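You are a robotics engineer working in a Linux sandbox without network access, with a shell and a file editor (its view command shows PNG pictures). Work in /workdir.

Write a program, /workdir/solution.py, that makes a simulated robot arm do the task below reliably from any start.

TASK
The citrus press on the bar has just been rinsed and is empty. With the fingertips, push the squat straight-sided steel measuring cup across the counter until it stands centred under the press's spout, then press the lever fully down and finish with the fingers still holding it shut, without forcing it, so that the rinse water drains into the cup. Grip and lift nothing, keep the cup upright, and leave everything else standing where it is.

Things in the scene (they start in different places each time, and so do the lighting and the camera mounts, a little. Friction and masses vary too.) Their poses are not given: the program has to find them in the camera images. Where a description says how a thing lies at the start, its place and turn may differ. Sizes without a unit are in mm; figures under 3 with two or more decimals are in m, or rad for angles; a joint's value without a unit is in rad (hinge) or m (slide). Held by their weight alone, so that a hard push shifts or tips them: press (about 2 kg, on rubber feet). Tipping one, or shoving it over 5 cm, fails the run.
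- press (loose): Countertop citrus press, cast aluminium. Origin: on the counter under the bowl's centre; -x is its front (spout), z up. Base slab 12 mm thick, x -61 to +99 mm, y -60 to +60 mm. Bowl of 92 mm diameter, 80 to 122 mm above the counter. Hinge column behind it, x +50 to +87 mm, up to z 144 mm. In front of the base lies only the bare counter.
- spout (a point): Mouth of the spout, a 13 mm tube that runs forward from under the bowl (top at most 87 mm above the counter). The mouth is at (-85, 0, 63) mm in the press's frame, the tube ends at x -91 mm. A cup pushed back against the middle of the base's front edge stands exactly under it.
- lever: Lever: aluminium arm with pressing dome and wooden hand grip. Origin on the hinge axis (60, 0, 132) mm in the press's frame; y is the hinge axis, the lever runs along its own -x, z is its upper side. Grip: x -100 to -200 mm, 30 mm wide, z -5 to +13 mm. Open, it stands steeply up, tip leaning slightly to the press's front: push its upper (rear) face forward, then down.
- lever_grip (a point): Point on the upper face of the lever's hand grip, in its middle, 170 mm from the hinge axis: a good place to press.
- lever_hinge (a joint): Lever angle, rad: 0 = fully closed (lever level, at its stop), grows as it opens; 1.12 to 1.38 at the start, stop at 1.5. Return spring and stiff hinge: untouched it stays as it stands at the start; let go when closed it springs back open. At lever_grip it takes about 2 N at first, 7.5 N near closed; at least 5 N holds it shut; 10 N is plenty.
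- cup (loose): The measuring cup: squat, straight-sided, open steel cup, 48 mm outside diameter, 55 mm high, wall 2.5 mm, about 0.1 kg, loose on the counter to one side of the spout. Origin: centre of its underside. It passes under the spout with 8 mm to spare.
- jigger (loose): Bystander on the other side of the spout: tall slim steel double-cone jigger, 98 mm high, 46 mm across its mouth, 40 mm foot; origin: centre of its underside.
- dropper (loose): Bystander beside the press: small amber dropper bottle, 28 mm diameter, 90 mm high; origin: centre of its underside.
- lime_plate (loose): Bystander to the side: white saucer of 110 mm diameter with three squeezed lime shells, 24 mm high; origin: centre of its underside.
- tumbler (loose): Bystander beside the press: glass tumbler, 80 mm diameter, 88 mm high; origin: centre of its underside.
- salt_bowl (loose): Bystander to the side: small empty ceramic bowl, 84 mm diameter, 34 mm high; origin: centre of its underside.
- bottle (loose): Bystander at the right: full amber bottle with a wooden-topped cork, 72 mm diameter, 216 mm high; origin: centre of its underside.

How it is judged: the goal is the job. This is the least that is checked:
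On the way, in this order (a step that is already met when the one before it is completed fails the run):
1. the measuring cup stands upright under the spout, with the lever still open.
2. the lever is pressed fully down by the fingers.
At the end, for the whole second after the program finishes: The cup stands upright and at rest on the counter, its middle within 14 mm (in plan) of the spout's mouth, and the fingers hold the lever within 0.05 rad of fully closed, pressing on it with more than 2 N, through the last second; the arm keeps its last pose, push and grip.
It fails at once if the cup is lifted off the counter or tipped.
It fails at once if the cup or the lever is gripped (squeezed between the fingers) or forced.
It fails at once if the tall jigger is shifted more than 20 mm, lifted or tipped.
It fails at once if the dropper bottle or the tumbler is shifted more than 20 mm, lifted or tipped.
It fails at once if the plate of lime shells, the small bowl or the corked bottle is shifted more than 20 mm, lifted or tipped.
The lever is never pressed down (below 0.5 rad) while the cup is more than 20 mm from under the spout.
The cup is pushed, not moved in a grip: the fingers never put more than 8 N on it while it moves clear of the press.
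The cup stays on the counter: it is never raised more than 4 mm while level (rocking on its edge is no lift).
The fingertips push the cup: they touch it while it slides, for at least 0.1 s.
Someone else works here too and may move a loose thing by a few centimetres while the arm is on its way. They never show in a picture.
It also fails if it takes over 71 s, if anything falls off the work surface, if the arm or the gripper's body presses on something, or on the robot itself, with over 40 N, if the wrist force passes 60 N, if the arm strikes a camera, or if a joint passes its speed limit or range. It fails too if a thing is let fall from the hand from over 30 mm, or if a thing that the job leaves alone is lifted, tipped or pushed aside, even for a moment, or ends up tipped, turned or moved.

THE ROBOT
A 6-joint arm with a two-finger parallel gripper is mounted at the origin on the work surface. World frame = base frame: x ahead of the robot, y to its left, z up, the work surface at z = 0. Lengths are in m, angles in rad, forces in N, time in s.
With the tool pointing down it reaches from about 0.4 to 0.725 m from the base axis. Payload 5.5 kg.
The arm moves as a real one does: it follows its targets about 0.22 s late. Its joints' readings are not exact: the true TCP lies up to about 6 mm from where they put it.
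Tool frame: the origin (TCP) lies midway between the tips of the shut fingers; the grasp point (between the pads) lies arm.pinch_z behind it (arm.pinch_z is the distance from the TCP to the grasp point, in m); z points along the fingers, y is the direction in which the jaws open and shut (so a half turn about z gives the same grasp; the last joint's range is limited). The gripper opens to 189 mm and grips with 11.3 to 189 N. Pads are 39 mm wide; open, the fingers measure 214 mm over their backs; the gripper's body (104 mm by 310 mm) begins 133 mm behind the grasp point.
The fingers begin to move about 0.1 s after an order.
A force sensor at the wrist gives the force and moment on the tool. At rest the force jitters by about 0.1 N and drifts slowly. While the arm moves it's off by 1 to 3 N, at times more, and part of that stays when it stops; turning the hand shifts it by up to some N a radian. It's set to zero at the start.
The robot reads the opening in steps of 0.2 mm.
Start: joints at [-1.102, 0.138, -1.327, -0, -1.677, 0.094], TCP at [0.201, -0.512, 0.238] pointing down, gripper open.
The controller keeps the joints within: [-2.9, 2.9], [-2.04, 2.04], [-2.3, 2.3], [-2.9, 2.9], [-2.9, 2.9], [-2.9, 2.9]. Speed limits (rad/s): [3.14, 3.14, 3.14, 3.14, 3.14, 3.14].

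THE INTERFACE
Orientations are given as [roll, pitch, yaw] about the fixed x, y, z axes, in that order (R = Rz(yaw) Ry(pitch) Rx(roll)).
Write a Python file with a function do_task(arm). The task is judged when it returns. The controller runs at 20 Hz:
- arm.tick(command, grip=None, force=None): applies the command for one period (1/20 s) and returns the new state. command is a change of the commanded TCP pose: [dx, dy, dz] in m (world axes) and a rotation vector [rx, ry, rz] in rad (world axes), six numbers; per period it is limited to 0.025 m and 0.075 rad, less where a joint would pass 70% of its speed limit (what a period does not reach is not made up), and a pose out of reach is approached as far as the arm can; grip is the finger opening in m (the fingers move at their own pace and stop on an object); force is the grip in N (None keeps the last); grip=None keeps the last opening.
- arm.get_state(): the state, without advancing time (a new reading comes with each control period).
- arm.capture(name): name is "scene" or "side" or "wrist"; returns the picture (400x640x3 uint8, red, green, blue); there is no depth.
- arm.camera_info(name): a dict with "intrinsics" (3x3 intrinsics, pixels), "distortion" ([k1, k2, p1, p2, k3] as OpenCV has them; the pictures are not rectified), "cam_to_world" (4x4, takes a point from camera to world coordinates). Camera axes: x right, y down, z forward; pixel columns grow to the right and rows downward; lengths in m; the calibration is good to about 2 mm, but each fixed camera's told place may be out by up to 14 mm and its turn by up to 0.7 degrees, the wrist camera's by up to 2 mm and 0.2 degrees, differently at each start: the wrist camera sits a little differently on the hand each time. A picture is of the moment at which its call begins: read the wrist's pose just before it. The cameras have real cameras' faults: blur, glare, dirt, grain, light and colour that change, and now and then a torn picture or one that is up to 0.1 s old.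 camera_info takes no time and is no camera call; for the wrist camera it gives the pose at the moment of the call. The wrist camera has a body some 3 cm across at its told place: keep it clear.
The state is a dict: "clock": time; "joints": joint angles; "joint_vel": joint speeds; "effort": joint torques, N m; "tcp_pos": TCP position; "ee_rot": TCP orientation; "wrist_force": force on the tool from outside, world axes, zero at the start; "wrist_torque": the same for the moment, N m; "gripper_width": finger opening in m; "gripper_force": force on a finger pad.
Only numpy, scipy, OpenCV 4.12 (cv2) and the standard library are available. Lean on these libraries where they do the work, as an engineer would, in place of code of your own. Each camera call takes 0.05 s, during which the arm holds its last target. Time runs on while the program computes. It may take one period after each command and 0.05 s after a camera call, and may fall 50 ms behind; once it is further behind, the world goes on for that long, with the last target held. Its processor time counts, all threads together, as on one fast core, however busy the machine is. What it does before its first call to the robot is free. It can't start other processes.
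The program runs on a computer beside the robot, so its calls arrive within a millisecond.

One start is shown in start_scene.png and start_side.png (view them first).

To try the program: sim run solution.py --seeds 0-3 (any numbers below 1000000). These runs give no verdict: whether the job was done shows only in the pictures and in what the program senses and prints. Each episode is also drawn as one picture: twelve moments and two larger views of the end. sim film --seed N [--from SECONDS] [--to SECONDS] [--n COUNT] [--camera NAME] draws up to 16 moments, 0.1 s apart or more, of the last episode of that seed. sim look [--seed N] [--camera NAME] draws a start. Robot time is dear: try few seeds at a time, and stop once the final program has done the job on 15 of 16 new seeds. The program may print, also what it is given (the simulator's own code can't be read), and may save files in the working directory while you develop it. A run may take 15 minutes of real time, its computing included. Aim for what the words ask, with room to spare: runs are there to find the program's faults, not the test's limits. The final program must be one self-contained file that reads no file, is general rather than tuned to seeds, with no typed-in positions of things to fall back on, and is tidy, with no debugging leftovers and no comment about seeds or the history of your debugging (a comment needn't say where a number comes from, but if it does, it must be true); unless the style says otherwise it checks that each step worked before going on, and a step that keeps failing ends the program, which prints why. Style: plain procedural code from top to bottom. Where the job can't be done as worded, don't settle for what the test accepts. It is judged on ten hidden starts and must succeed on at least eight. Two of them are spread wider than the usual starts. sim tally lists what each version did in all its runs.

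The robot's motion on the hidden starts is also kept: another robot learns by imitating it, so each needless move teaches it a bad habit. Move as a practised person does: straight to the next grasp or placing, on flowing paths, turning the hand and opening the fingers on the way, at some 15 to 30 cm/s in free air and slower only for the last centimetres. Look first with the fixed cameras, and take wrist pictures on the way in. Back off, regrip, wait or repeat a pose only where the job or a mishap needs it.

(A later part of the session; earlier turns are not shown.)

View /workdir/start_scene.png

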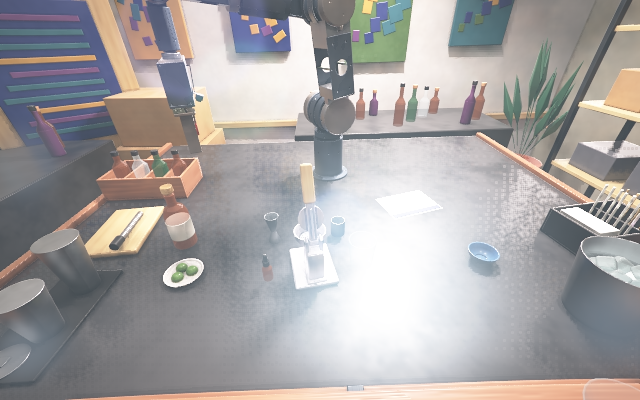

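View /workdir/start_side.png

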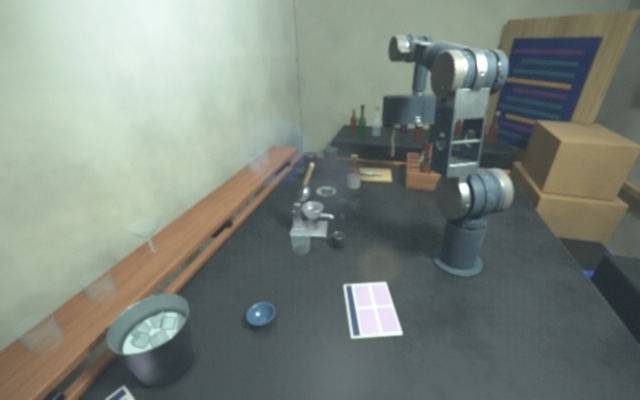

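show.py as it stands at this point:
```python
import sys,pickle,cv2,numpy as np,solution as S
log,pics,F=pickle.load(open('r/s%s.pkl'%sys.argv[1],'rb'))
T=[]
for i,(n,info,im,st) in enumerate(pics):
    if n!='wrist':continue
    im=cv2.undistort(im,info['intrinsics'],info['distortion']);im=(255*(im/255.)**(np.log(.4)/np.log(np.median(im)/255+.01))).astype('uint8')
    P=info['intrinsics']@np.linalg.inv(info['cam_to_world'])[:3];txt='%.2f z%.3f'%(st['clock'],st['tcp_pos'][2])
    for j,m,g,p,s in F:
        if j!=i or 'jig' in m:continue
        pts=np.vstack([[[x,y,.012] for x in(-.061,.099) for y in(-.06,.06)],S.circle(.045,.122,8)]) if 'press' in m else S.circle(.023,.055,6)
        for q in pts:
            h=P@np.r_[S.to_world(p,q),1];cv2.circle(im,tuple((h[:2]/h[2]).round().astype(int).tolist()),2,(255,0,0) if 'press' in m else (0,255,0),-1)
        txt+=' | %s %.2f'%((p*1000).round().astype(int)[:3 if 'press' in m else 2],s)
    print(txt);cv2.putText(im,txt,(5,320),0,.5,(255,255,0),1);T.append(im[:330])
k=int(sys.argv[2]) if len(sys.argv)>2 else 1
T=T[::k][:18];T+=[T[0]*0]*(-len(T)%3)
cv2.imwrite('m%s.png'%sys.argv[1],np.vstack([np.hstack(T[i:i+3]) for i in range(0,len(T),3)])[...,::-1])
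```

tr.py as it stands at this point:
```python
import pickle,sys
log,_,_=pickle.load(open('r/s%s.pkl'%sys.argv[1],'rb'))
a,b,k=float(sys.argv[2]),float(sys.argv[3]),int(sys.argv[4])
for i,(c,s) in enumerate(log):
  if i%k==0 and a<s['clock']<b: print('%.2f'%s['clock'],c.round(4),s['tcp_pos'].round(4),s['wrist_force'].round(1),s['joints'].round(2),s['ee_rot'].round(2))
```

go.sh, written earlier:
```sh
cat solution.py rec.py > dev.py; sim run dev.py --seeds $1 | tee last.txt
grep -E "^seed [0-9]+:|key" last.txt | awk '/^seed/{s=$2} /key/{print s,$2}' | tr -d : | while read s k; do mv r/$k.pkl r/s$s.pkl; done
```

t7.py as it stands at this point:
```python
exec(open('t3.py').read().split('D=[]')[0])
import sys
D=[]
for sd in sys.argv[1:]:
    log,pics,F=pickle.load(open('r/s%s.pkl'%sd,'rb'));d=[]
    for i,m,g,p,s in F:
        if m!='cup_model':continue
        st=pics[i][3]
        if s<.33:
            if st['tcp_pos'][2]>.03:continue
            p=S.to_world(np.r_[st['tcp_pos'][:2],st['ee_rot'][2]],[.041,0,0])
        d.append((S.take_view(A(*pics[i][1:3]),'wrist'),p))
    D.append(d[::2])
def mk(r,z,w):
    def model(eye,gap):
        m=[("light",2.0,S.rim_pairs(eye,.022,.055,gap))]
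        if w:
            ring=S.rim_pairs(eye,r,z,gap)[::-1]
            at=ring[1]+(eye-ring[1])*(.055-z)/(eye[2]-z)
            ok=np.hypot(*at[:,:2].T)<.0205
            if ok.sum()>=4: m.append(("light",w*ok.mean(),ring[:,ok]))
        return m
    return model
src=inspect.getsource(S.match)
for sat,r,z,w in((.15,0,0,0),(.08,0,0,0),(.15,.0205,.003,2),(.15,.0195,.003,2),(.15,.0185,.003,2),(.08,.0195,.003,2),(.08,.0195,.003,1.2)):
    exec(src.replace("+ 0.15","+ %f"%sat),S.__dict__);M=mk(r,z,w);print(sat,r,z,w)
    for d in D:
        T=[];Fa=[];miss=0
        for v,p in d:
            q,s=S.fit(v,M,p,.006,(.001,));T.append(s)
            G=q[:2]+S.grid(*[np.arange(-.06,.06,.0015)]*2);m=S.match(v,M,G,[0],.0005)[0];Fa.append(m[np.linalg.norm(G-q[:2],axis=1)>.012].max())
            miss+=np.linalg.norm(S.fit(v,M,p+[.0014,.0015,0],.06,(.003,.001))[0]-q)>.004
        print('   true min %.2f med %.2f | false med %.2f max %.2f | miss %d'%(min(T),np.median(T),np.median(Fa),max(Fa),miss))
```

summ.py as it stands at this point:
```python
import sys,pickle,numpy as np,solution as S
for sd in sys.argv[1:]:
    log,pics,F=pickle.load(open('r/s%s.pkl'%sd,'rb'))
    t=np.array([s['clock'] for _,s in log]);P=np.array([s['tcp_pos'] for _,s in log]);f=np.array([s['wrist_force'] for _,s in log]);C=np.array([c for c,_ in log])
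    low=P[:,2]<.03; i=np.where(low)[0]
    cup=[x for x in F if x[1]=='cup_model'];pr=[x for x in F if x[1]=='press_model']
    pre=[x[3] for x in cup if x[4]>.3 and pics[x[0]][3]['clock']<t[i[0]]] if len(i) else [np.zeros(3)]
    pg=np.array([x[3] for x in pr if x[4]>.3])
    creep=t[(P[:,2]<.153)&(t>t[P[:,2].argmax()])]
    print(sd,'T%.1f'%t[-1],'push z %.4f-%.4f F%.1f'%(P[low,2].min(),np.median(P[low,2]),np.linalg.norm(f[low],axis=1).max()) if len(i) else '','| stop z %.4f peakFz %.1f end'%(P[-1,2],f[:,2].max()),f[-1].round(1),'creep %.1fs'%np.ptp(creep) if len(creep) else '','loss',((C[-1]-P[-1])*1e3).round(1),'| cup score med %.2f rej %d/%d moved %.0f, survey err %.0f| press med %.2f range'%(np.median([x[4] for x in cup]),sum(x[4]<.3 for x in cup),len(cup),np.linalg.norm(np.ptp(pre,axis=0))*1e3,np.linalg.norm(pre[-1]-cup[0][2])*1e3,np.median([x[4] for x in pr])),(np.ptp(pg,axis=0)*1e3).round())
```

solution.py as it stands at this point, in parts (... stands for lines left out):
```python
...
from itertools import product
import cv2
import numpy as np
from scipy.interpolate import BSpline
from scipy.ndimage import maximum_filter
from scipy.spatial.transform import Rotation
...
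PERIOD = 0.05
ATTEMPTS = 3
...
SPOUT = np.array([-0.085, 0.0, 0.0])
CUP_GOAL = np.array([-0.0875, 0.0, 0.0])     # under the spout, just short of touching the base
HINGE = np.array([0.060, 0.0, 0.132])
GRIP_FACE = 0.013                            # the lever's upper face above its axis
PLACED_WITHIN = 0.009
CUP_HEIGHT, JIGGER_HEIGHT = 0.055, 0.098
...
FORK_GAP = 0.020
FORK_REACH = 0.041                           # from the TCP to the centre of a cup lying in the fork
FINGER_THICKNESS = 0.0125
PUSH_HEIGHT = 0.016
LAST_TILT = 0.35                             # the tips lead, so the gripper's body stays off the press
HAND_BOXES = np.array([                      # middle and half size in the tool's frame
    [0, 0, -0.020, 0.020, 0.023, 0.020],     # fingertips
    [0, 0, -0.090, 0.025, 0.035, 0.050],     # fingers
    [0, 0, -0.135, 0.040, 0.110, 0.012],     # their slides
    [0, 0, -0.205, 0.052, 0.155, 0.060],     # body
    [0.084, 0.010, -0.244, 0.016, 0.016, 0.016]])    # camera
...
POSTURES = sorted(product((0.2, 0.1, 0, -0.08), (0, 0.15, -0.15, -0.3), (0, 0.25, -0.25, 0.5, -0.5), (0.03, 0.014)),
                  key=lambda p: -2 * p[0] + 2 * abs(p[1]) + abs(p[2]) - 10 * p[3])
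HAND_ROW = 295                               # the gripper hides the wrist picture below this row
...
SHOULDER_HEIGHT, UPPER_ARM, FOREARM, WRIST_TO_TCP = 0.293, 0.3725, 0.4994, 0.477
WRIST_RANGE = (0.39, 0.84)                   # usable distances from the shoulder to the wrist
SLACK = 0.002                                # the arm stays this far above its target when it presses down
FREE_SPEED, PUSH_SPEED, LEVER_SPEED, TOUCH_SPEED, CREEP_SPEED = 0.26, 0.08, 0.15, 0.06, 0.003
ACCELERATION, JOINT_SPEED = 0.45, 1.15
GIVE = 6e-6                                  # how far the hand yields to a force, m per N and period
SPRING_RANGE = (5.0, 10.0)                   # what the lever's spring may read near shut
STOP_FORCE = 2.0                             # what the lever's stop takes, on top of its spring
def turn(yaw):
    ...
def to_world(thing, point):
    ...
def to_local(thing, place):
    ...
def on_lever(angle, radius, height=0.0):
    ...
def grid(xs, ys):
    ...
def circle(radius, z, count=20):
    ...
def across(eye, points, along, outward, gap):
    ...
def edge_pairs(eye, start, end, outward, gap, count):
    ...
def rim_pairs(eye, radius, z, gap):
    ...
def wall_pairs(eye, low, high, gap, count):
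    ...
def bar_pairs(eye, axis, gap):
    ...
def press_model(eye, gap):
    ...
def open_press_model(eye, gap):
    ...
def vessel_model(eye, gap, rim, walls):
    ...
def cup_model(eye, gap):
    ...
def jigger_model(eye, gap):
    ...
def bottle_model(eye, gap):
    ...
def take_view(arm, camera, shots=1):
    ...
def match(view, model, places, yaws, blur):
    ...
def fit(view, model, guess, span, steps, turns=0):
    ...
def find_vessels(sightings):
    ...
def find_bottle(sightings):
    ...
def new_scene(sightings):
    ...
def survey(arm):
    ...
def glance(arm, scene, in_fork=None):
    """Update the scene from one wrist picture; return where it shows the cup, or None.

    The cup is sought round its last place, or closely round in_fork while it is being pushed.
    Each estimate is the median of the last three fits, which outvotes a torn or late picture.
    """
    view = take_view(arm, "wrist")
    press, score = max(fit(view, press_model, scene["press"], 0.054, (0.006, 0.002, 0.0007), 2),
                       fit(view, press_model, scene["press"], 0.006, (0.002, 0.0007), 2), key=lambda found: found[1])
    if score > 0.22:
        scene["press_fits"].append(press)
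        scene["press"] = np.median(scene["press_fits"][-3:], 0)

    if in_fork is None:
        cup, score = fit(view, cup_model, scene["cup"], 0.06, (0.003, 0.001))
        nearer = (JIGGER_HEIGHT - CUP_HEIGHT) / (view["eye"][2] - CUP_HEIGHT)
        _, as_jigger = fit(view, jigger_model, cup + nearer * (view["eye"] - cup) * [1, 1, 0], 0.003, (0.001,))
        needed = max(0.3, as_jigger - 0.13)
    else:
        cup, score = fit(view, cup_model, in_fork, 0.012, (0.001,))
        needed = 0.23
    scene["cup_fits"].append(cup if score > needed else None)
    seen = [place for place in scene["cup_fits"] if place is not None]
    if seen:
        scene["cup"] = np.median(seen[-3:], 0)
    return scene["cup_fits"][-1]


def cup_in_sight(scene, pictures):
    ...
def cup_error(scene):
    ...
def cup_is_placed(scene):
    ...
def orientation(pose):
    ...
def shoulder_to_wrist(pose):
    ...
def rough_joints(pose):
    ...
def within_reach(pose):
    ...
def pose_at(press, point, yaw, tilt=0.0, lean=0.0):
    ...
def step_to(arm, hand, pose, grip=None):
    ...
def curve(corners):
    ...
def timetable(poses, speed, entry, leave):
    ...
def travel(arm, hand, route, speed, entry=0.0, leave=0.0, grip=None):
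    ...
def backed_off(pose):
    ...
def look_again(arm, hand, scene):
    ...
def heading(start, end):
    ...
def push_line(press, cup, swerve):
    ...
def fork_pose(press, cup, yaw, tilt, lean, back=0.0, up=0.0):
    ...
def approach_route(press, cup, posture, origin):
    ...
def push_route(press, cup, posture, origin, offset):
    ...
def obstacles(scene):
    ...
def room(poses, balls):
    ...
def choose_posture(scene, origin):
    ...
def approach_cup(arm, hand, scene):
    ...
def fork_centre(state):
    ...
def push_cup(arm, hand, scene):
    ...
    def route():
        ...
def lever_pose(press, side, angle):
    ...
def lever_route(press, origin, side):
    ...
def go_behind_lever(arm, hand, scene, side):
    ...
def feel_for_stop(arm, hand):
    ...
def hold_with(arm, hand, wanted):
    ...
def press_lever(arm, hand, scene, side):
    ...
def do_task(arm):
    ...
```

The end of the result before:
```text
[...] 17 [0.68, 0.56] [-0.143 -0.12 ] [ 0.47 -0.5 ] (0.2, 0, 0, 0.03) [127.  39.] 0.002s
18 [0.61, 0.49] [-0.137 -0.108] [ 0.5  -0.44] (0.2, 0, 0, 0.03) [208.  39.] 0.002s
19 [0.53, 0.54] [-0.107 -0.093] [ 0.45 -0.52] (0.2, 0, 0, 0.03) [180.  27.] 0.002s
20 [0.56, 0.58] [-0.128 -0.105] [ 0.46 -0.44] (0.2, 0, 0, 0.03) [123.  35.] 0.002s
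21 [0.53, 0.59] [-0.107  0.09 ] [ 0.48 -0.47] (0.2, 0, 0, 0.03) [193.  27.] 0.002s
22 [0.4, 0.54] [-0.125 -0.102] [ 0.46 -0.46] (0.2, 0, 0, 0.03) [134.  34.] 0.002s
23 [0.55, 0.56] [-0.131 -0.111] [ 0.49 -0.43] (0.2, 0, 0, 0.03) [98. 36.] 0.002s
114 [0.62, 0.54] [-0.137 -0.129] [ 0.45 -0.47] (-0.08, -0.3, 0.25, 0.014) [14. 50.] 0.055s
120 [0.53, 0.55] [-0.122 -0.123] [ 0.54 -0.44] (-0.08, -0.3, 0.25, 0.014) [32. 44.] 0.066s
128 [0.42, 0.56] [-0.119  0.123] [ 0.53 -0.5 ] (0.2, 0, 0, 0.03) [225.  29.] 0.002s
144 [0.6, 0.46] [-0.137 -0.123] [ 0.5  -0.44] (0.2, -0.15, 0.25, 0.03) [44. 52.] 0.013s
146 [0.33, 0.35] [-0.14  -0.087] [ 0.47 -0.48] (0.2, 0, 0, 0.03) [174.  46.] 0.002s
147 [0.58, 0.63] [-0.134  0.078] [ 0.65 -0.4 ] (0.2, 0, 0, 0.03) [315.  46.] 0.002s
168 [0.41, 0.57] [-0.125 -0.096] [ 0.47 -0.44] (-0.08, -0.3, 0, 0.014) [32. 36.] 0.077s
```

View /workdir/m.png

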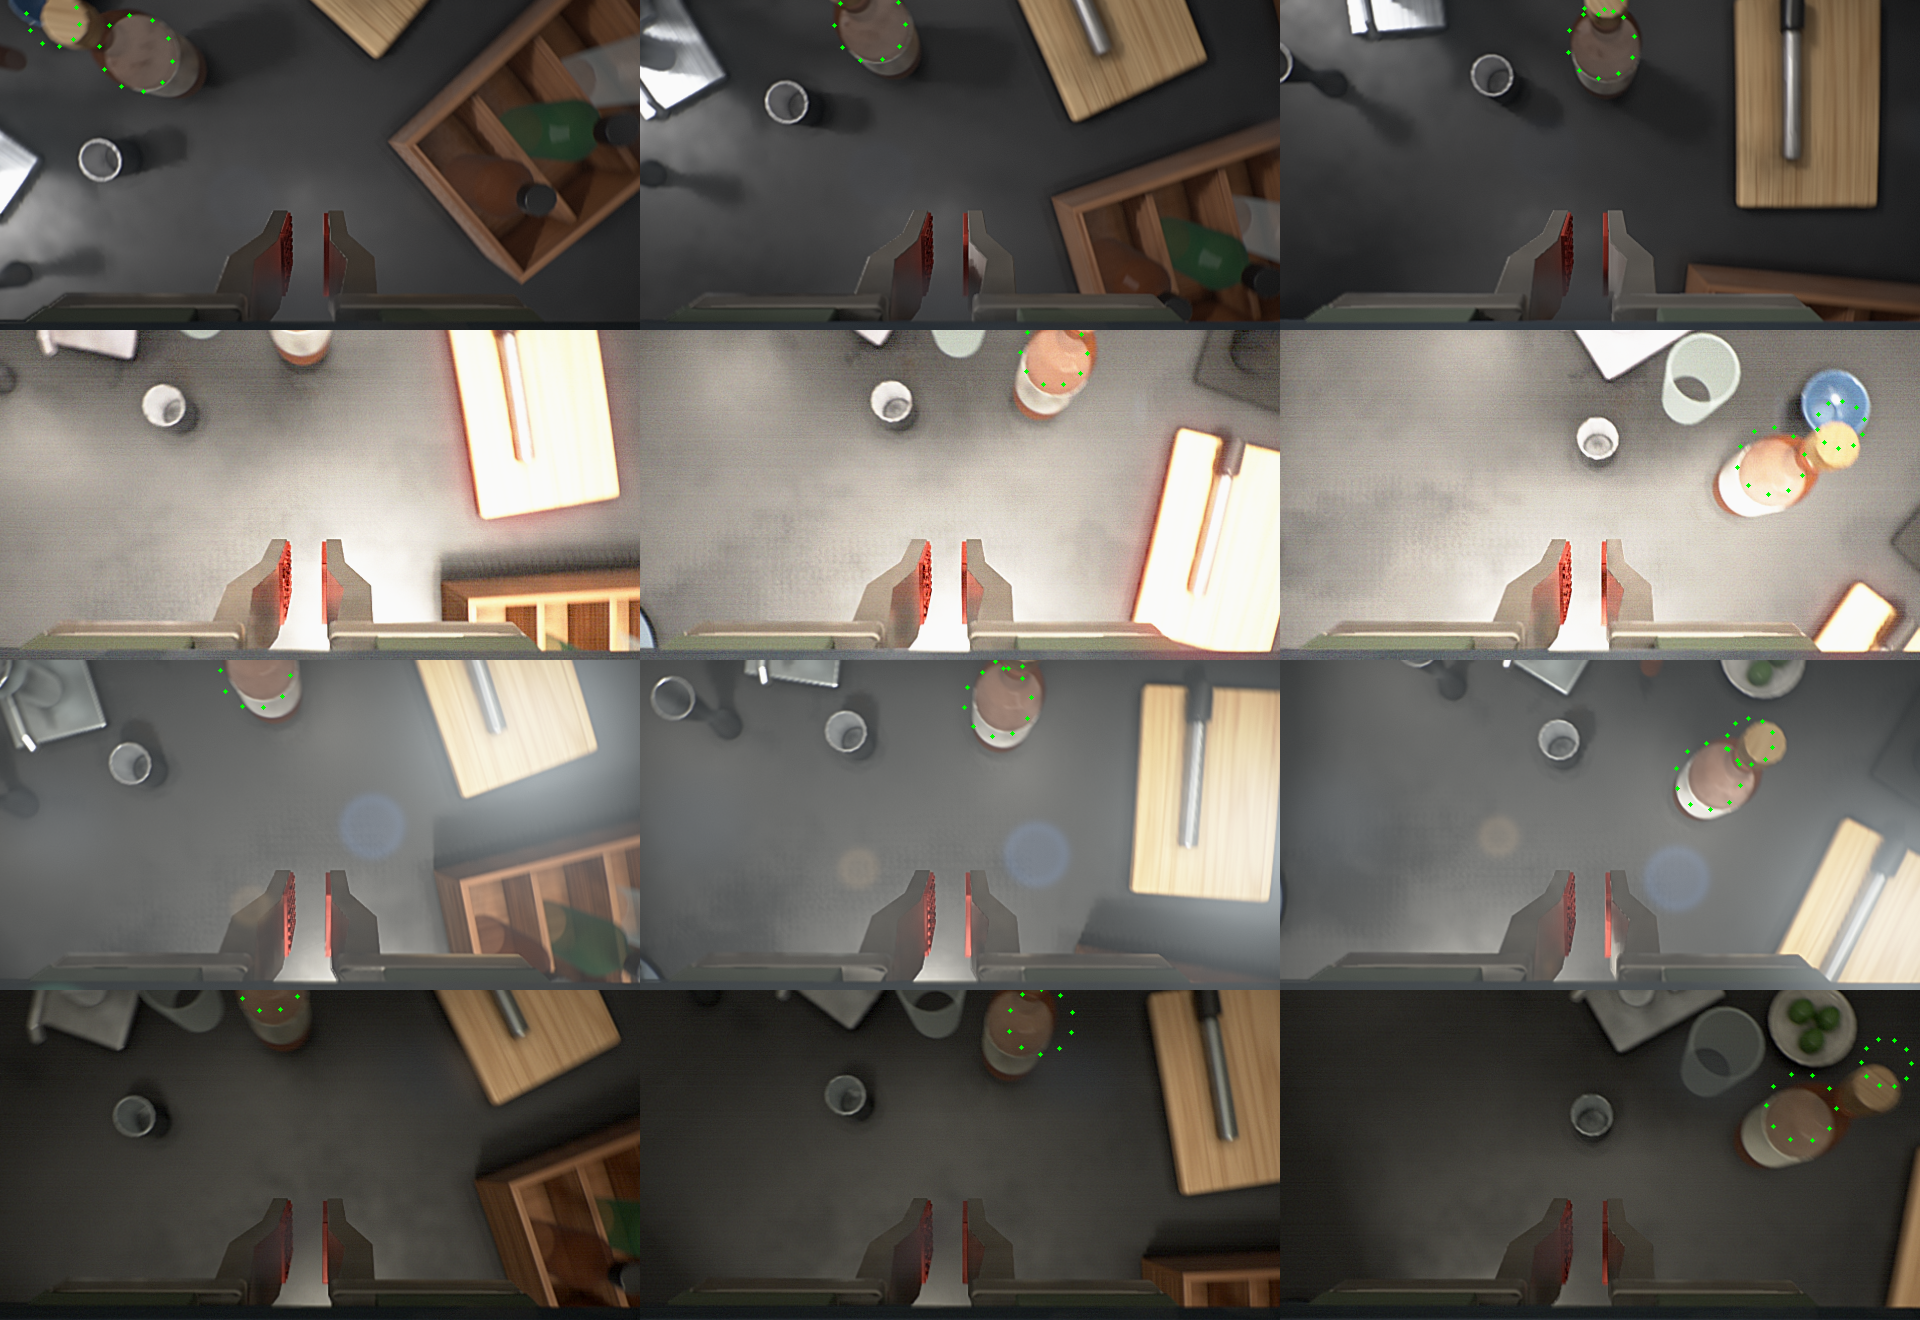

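```bash
cd /workdir; sed -i 's/0.64 \* max/0.68 * max/' solution.py; cat > t7.py <<'E'
exec(open('t3.py').read().split('D=[]')[0])
src=inspect.getsource(S.take_view)
for k in (0,.7):
    exec(src.replace('0.7 *','%f *'%k),S.__dict__);print(k)
    for sd in (5,6,8,128,144,146):
        log,pics,F=pickle.load(open('r/s%s.pkl'%sd,'rb'));T=[];Fa=[]
        for i,m,g,p,s in [x for x in F if x[1]=='cup_model' and x[4]>.28][::2]:
            v=S.take_view(A(*pics[i][1:3]),'wrist');q,s=S.fit(v,S.cup_model,p,.004,(.001,));T.append(s)
            G=q[:2]+S.grid(*[np.arange(-.06,.06,.0015)]*2);m=S.match(v,S.cup_model,G,[0],.0005)[0];Fa.append(m[np.linalg.norm(G-q[:2],axis=1)>.012].max())
        print('   true min %.2f med %.2f | false med %.2f max %.2f'%(min(T),np.median(T),np.median(Fa),max(Fa)))
E
python3 t7.py
```

```text
0
   true min 0.36 med 0.54 | false med 0.18 max 0.24
   true min 0.38 med 0.57 | false med 0.17 max 0.25
   true min 0.40 med 0.60 | false med 0.17 max 0.23
   true min 0.32 med 0.65 | false med 0.17 max 0.21
   true min 0.42 med 0.57 | false med 0.15 max 0.23
   true min 0.41 med 0.72 | false med 0.17 max 0.23
0.7
   true min 0.36 med 0.54 | false med 0.18 max 0.23
   true min 0.41 med 0.62 | false med 0.19 max 0.30
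   true min 0.47 med 0.65 | false med 0.20 max 0.25
   true min 0.35 med 0.69 | false med 0.19 max 0.22
   true min 0.43 med 0.60 | false med 0.17 max 0.25
   true min 0.46 med 0.77 | false med 0.19 max 0.25
```

```bash
cd /workdir; sed -i 's/needed = max(0.3, as_j/needed = max(0.32, as_j/; s/needed = 0.23/needed = 0.25/' solution.py; sed -i "s/cup=\[x for x in F if x\[1\]=='cup_model'\];pr=\[x for x in F if x\[1\]=='press_model'\]/cup=[x for x in F if x[1]=='cup_model'];pr=[x for x in F if x[1]=='press_model'];pr=[max(a,b,key=lambda x:x[4]) for a,b in zip(pr[::2],pr[1::2])]/" summ.py
H="114 120 168 128 122"; bash go.sh $(echo $H|tr ' ' ,) | grep -vE "key|printed"; python3 summ.py $H; python3 chk.py $H; python3 show.py 114 2 >/dev/null
```

View /workdir/m.png

View /workdir/m114.png

```text
seed 114: ran (15.43 s, 0.38 s of it while the program computed)
  peaks (forces smoothed over 0.04 s; joint_speed as a share of its limit): {'wrist_N': 12.99, 'joint_speed': 0.38}
    Done: the cup is 5 mm from the spout's mouth and the lever is held shut with 9.1 N.
seed 120: ran (16.37 s, 0.37 s of it while the program computed)
  peaks (forces smoothed over 0.04 s; joint_speed as a share of its limit): {'wrist_N': 11.61, 'joint_speed': 0.37}
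    Done: the cup is 5 mm from the spout's mouth and the lever is held shut with 8.9 N.
seed 168: ran (14.63 s, 0.33 s of it while the program computed)
  peaks (forces smoothed over 0.04 s; joint_speed as a share of its limit): {'wrist_N': 13.48, 'joint_speed': 0.35}
    Done: the cup is 6 mm from the spout's mouth and the lever is held shut with 9.9 N.
seed 128: ran (14.91 s, 0.36 s of it while the program computed)
  peaks (forces smoothed over 0.04 s; joint_speed as a share of its limit): {'wrist_N': 12.72, 'joint_speed': 0.36}
    Done: the cup is 3 mm from the spout's mouth and the lever is held shut with 9.1 N.
seed 122: ran (15.26 s, 0.41 s of it while the program computed)
  peaks (forces smoothed over 0.04 s; joint_speed as a share of its limit): {'wrist_N': 12.96, 'joint_speed': 0.32}
    Done: the cup is 3 mm from the spout's mouth and the lever is held shut with 9.6 N.
seed 114 drawn, picture: /workdir/pics/film_49_114.png
seed 120 drawn, picture: /workdir/pics/film_49_120.png
seed 122 drawn, picture: /workdir/pics/film_49_122.png
seed 128 drawn, picture: /workdir/pics/film_49_128.png
seed 168 drawn, picture: /workdir/pics/film_49_168.png
5 run
114 T14.0 push z 0.0117-0.0163 F3.2 | stop z 0.1417 peakFz 13.1 end [-2.1  0.9  9.1] creep 1.8s loss [-1.6 -1.  -1.9] | cup score med 0.73 rej 0/40 moved 4, survey err 5| press med 0.31 range [ 8.  4. 49.]
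120 T14.9 push z 0.0130-0.0163 F3.3 | stop z 0.1414 peakFz 11.6 end [-1.4  0.1  8.9] creep 2.9s loss [-1.1  1.1 -3.2] | cup score med 0.54 rej 0/35 moved 3, survey err 7| press med 0.37 range [ 8.  3. 47.]
168 T13.2 push z 0.0135-0.0163 F3.8 | stop z 0.1417 peakFz 13.7 end [-2.1  0.6  9.9] creep 2.0s loss [-2.1 -1.2 -2.6] | cup score med 0.57 rej 0/32 moved 5, survey err 5| press med 0.40 range [ 6.  3. 34.]
128 T13.5 push z 0.0149-0.0164 F3.3 | stop z 0.1418 peakFz 12.6 end [-2.   0.4  9.1] creep 1.8s loss [-0.6  2.5 -2.4] | cup score med 0.64 rej 2/30 moved 3, survey err 21| press med 0.53 range [ 5. 11. 49.]
122 T13.8 push z 0.0137-0.0163 F4.0 | stop z 0.1412 peakFz 13.0 end [-1.8  0.5  9.6] creep 2.3s loss [-1.1  0.9 -3.1] | cup score med 0.61 rej 0/31 moved 10, survey err 16| press med 0.39 range [ 9.  6. 48.]
114 press [ 0.53 -0.2   0.15] bottle [[0.46, -0.45], [0.45, -0.48]] clear [-0.002  0.015] press end shift [-2. -1.  7.] 0.66
120 press [ 0.59 -0.19 -0.3 ] bottle [[0.54, -0.45], [0.54, -0.42]] clear [0.031 0.008] press end shift [ -5.   1. -24.] 0.51
168 press [ 0.54 -0.19 -0.01] bottle [[0.46, -0.45], [0.47, -0.45]] clear [0.035 0.032] press end shift [-3.  2. 16.] 0.47
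128 press [ 0.56 -0.1  -0.11] bottle [[0.51, -0.53], [0.52, -0.45]] clear [0.208 0.213] press end shift [ -2.   1. -32.] 0.57
122 press [ 0.62 -0.19 -0.19] bottle [[0.56, -0.48], [0.52, -0.51]] clear [0.019 0.062] press end shift [-4. -1.  8.] 0.52
```

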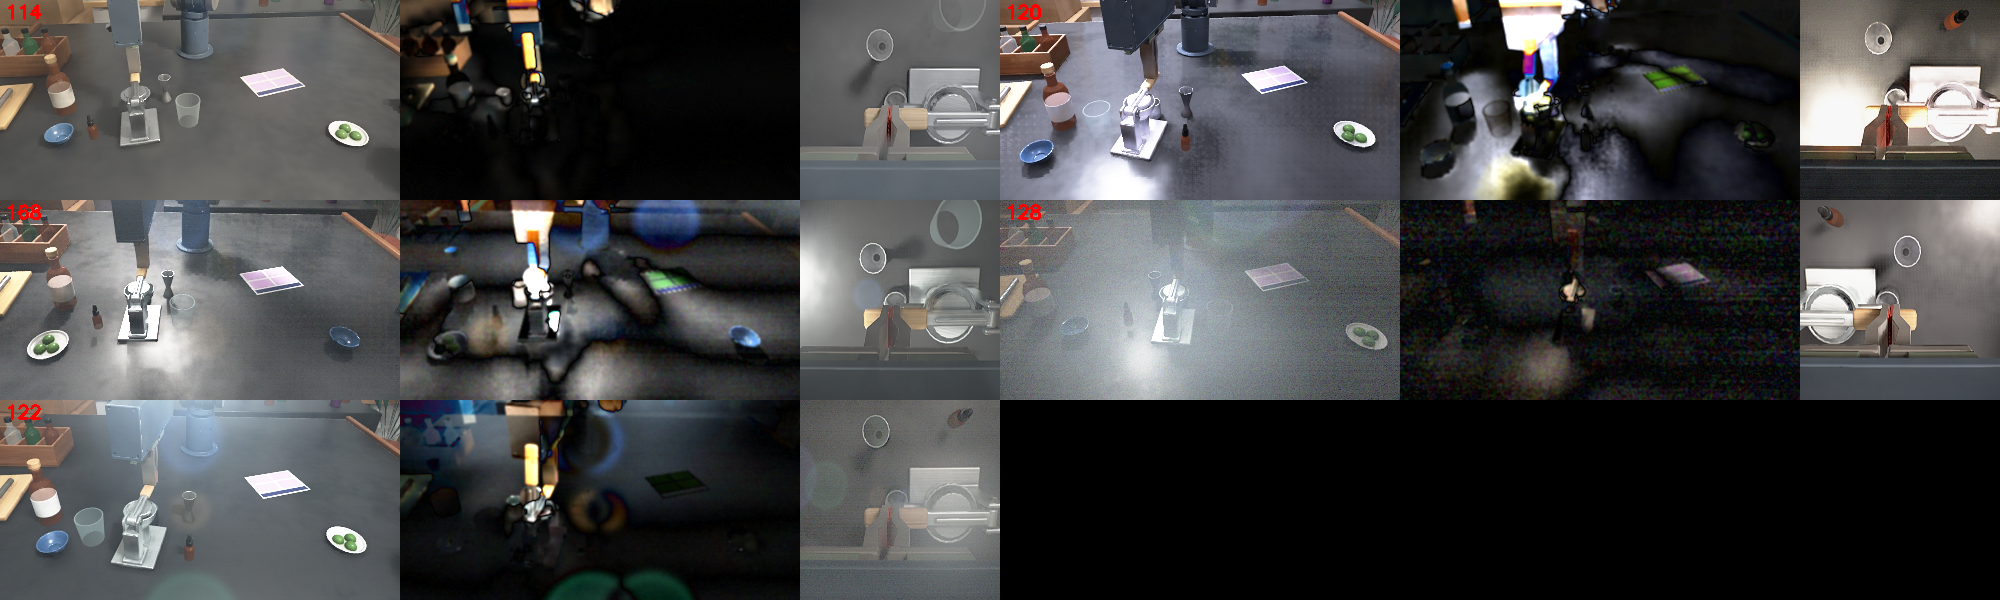

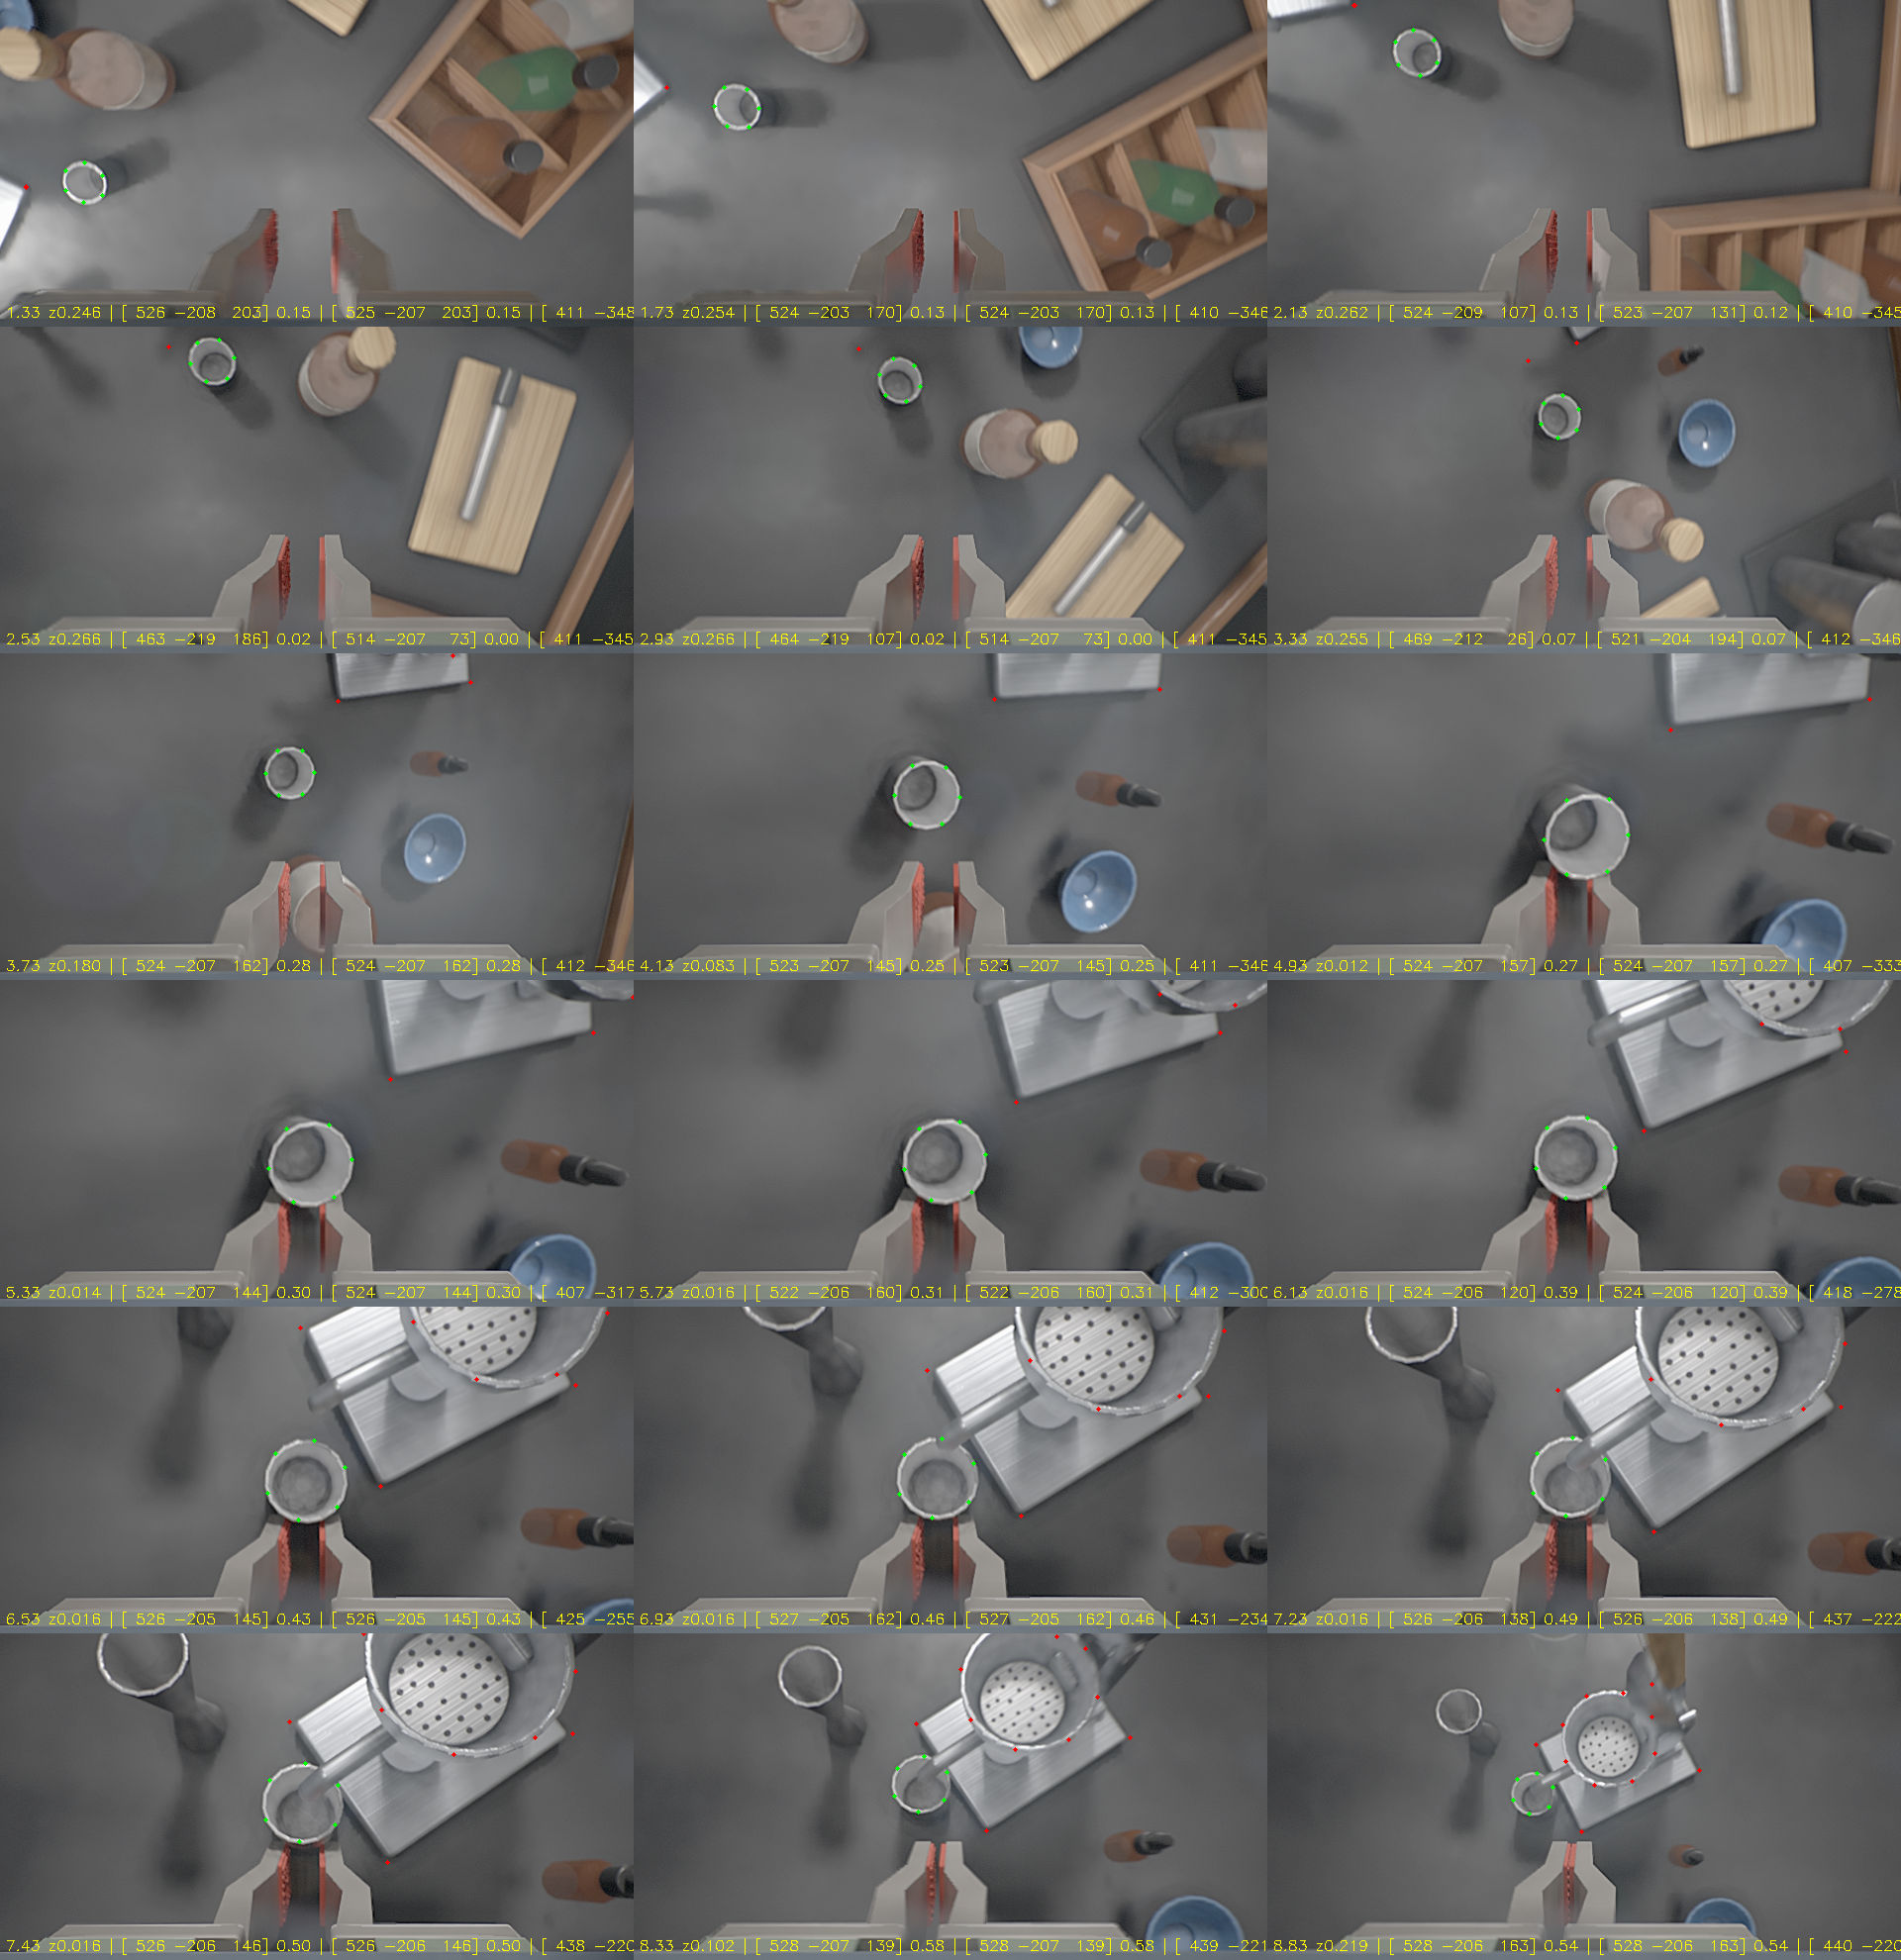

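```bash
cd /workdir; python3 tr.py 120 12.2 16 2 | cut -c1-85; cat > t10.py <<'E'
import pickle,numpy as np,solution as S,sys
for sd in sys.argv[1:]:
    log,pics,F=pickle.load(open('r/s%s.pkl'%sd,'rb'));E=[]
    for i in range(6,len(pics)):
        c=[x for x in F if x[0]==i and x[1]=='cup_model' and x[4]>.35];p=[x for x in F if x[0]==i and x[1]=='press_model' and x[4]>.4]
        if c and p:
            e=S.to_local(max(p,key=lambda x:x[4])[3],c[0][3])-S.SPOUT
            if np.linalg.norm(e)<.015 and pics[i][3]['tcp_pos'][2]>.04:E.append(e[:2])
    s0=[x for x in F if x[1]=='cup_model'][0];p0=[x for x in F if x[1]=='press_model'][0]
    print(sd,'side',np.sign(S.to_local(p0[2],s0[2])[1]),(np.median(E,0)*1e3).round(1))
E
python3 t10.py 6 7 8 9 10 114 120 168 128 122 146 147
```

```text
12.27 [ 0.4939 -0.1639  0.1421] [ 0.494  -0.1648  0.1463] [-6.3  1.4  7.9] [-0.22  0.
12.37 [ 0.4938 -0.1639  0.1418] [ 0.4939 -0.1648  0.1455] [-6.3  1.6  8. ] [-0.22  0.
12.47 [ 0.4936 -0.1638  0.1415] [ 0.4938 -0.1647  0.1451] [-5.9  1.4  8.2] [-0.22  0.
12.57 [ 0.4935 -0.1638  0.1412] [ 0.4938 -0.1647  0.1447] [-5.3  1.3  8.1] [-0.22  0.
12.67 [ 0.4934 -0.1638  0.1409] [ 0.4937 -0.1647  0.1444] [-4.9  1.2  7.8] [-0.22  0.
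12.77 [ 0.4933 -0.1637  0.1406] [ 0.4937 -0.1647  0.1441] [-4.6  1.3  8.1] [-0.22  0.
12.87 [ 0.4931 -0.1637  0.1403] [ 0.4936 -0.1647  0.1439] [-4.2  0.9  8.2] [-0.22  0.
12.97 [ 0.493  -0.1637  0.14  ] [ 0.4936 -0.1647  0.1436] [-3.9  0.7  7.9] [-0.22  0.
13.07 [ 0.493  -0.1637  0.1397] [ 0.4936 -0.1647  0.1433] [-3.5  0.9  7.8] [-0.22  0.
13.17 [ 0.4929 -0.1637  0.1394] [ 0.4935 -0.1647  0.143 ] [-3.2  0.8  7.9] [-0.22  0.
13.27 [ 0.4928 -0.1636  0.1391] [ 0.4935 -0.1647  0.1427] [-3.   0.8  7.8] [-0.22  0.
13.37 [ 0.4927 -0.1636  0.1388] [ 0.4935 -0.1647  0.1424] [-3.1  0.9  7.8] [-0.22  0.
13.47 [ 0.4927 -0.1636  0.1385] [ 0.4934 -0.1646  0.1422] [-2.8  0.8  7.6] [-0.22  0.
13.57 [ 0.4926 -0.1636  0.1382] [ 0.4934 -0.1646  0.1419] [-2.6  0.5  7.9] [-0.22  0.
13.67 [ 0.4925 -0.1636  0.1379] [ 0.4934 -0.1646  0.1416] [-2.4  0.5  7.6] [-0.22  0.
13.77 [ 0.4925 -0.1636  0.1383] [ 0.4934 -0.1646  0.1414] [-3.   0.6 11.3] [-0.22  0.
13.87 [ 0.4925 -0.1636  0.1383] [ 0.4934 -0.1646  0.1414] [-2.8  0.5 10.7] [-0.22  0.
13.97 [ 0.4924 -0.1635  0.1383] [ 0.4934 -0.1646  0.1414] [-2.3  0.3  9.6] [-0.22  0.
14.07 [ 0.4924 -0.1635  0.1383] [ 0.4934 -0.1646  0.1414] [-2.1  0.3  9. ] [-0.22  0.
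14.17 [ 0.4924 -0.1635  0.1383] [ 0.4934 -0.1646  0.1414] [-1.7  0.2  8.6] [-0.22  0.
14.27 [ 0.4924 -0.1635  0.1383] [ 0.4934 -0.1646  0.1414] [-1.8  0.2  8.6] [-0.22  0.
14.37 [ 0.4923 -0.1635  0.1383] [ 0.4934 -0.1646  0.1414] [-1.5  0.   8.5] [-0.22  0.
14.47 [ 0.4923 -0.1635  0.1382] [ 0.4934 -0.1646  0.1414] [-1.6  0.1  8.6] [-0.22  0.
14.57 [ 0.4923 -0.1635  0.1382] [ 0.4934 -0.1646  0.1414] [-1.4 -0.   8.6] [-0.22  0.
14.67 [ 0.4923 -0.1635  0.1382] [ 0.4933 -0.1646  0.1414] [-1.5  0.1  8.8] [-0.22  0.
14.77 [ 0.4923 -0.1635  0.1382] [ 0.4934 -0.1646  0.1414] [-1.4  0.1  8.8] [-0.22  0.
14.87 [ 0.4923 -0.1635  0.1382] [ 0.4933 -0.1646  0.1414] [-1.4  0.   8.8] [-0.22  0.
6 side -1.0 [-2.8 -0.2]
7 side -1.0 [-5.2 -0.1]
8 side 1.0 [-4.5  0.6]
9 side -1.0 [-3.7 -0.1]
10 side 1.0 [-4.3  0.9]
114 side -1.0 [-4.8 -1.4]
120 side -1.0 [-4.8 -1.1]
168 side -1.0 [-4.9 -2.9]
128 side 1.0 [-3.8  1.8]
122 side -1.0 [-3.9 -1. ]
146 side -1.0 [-4.9 -1.4]
147 side 1.0 [-4.8  0.3]
```

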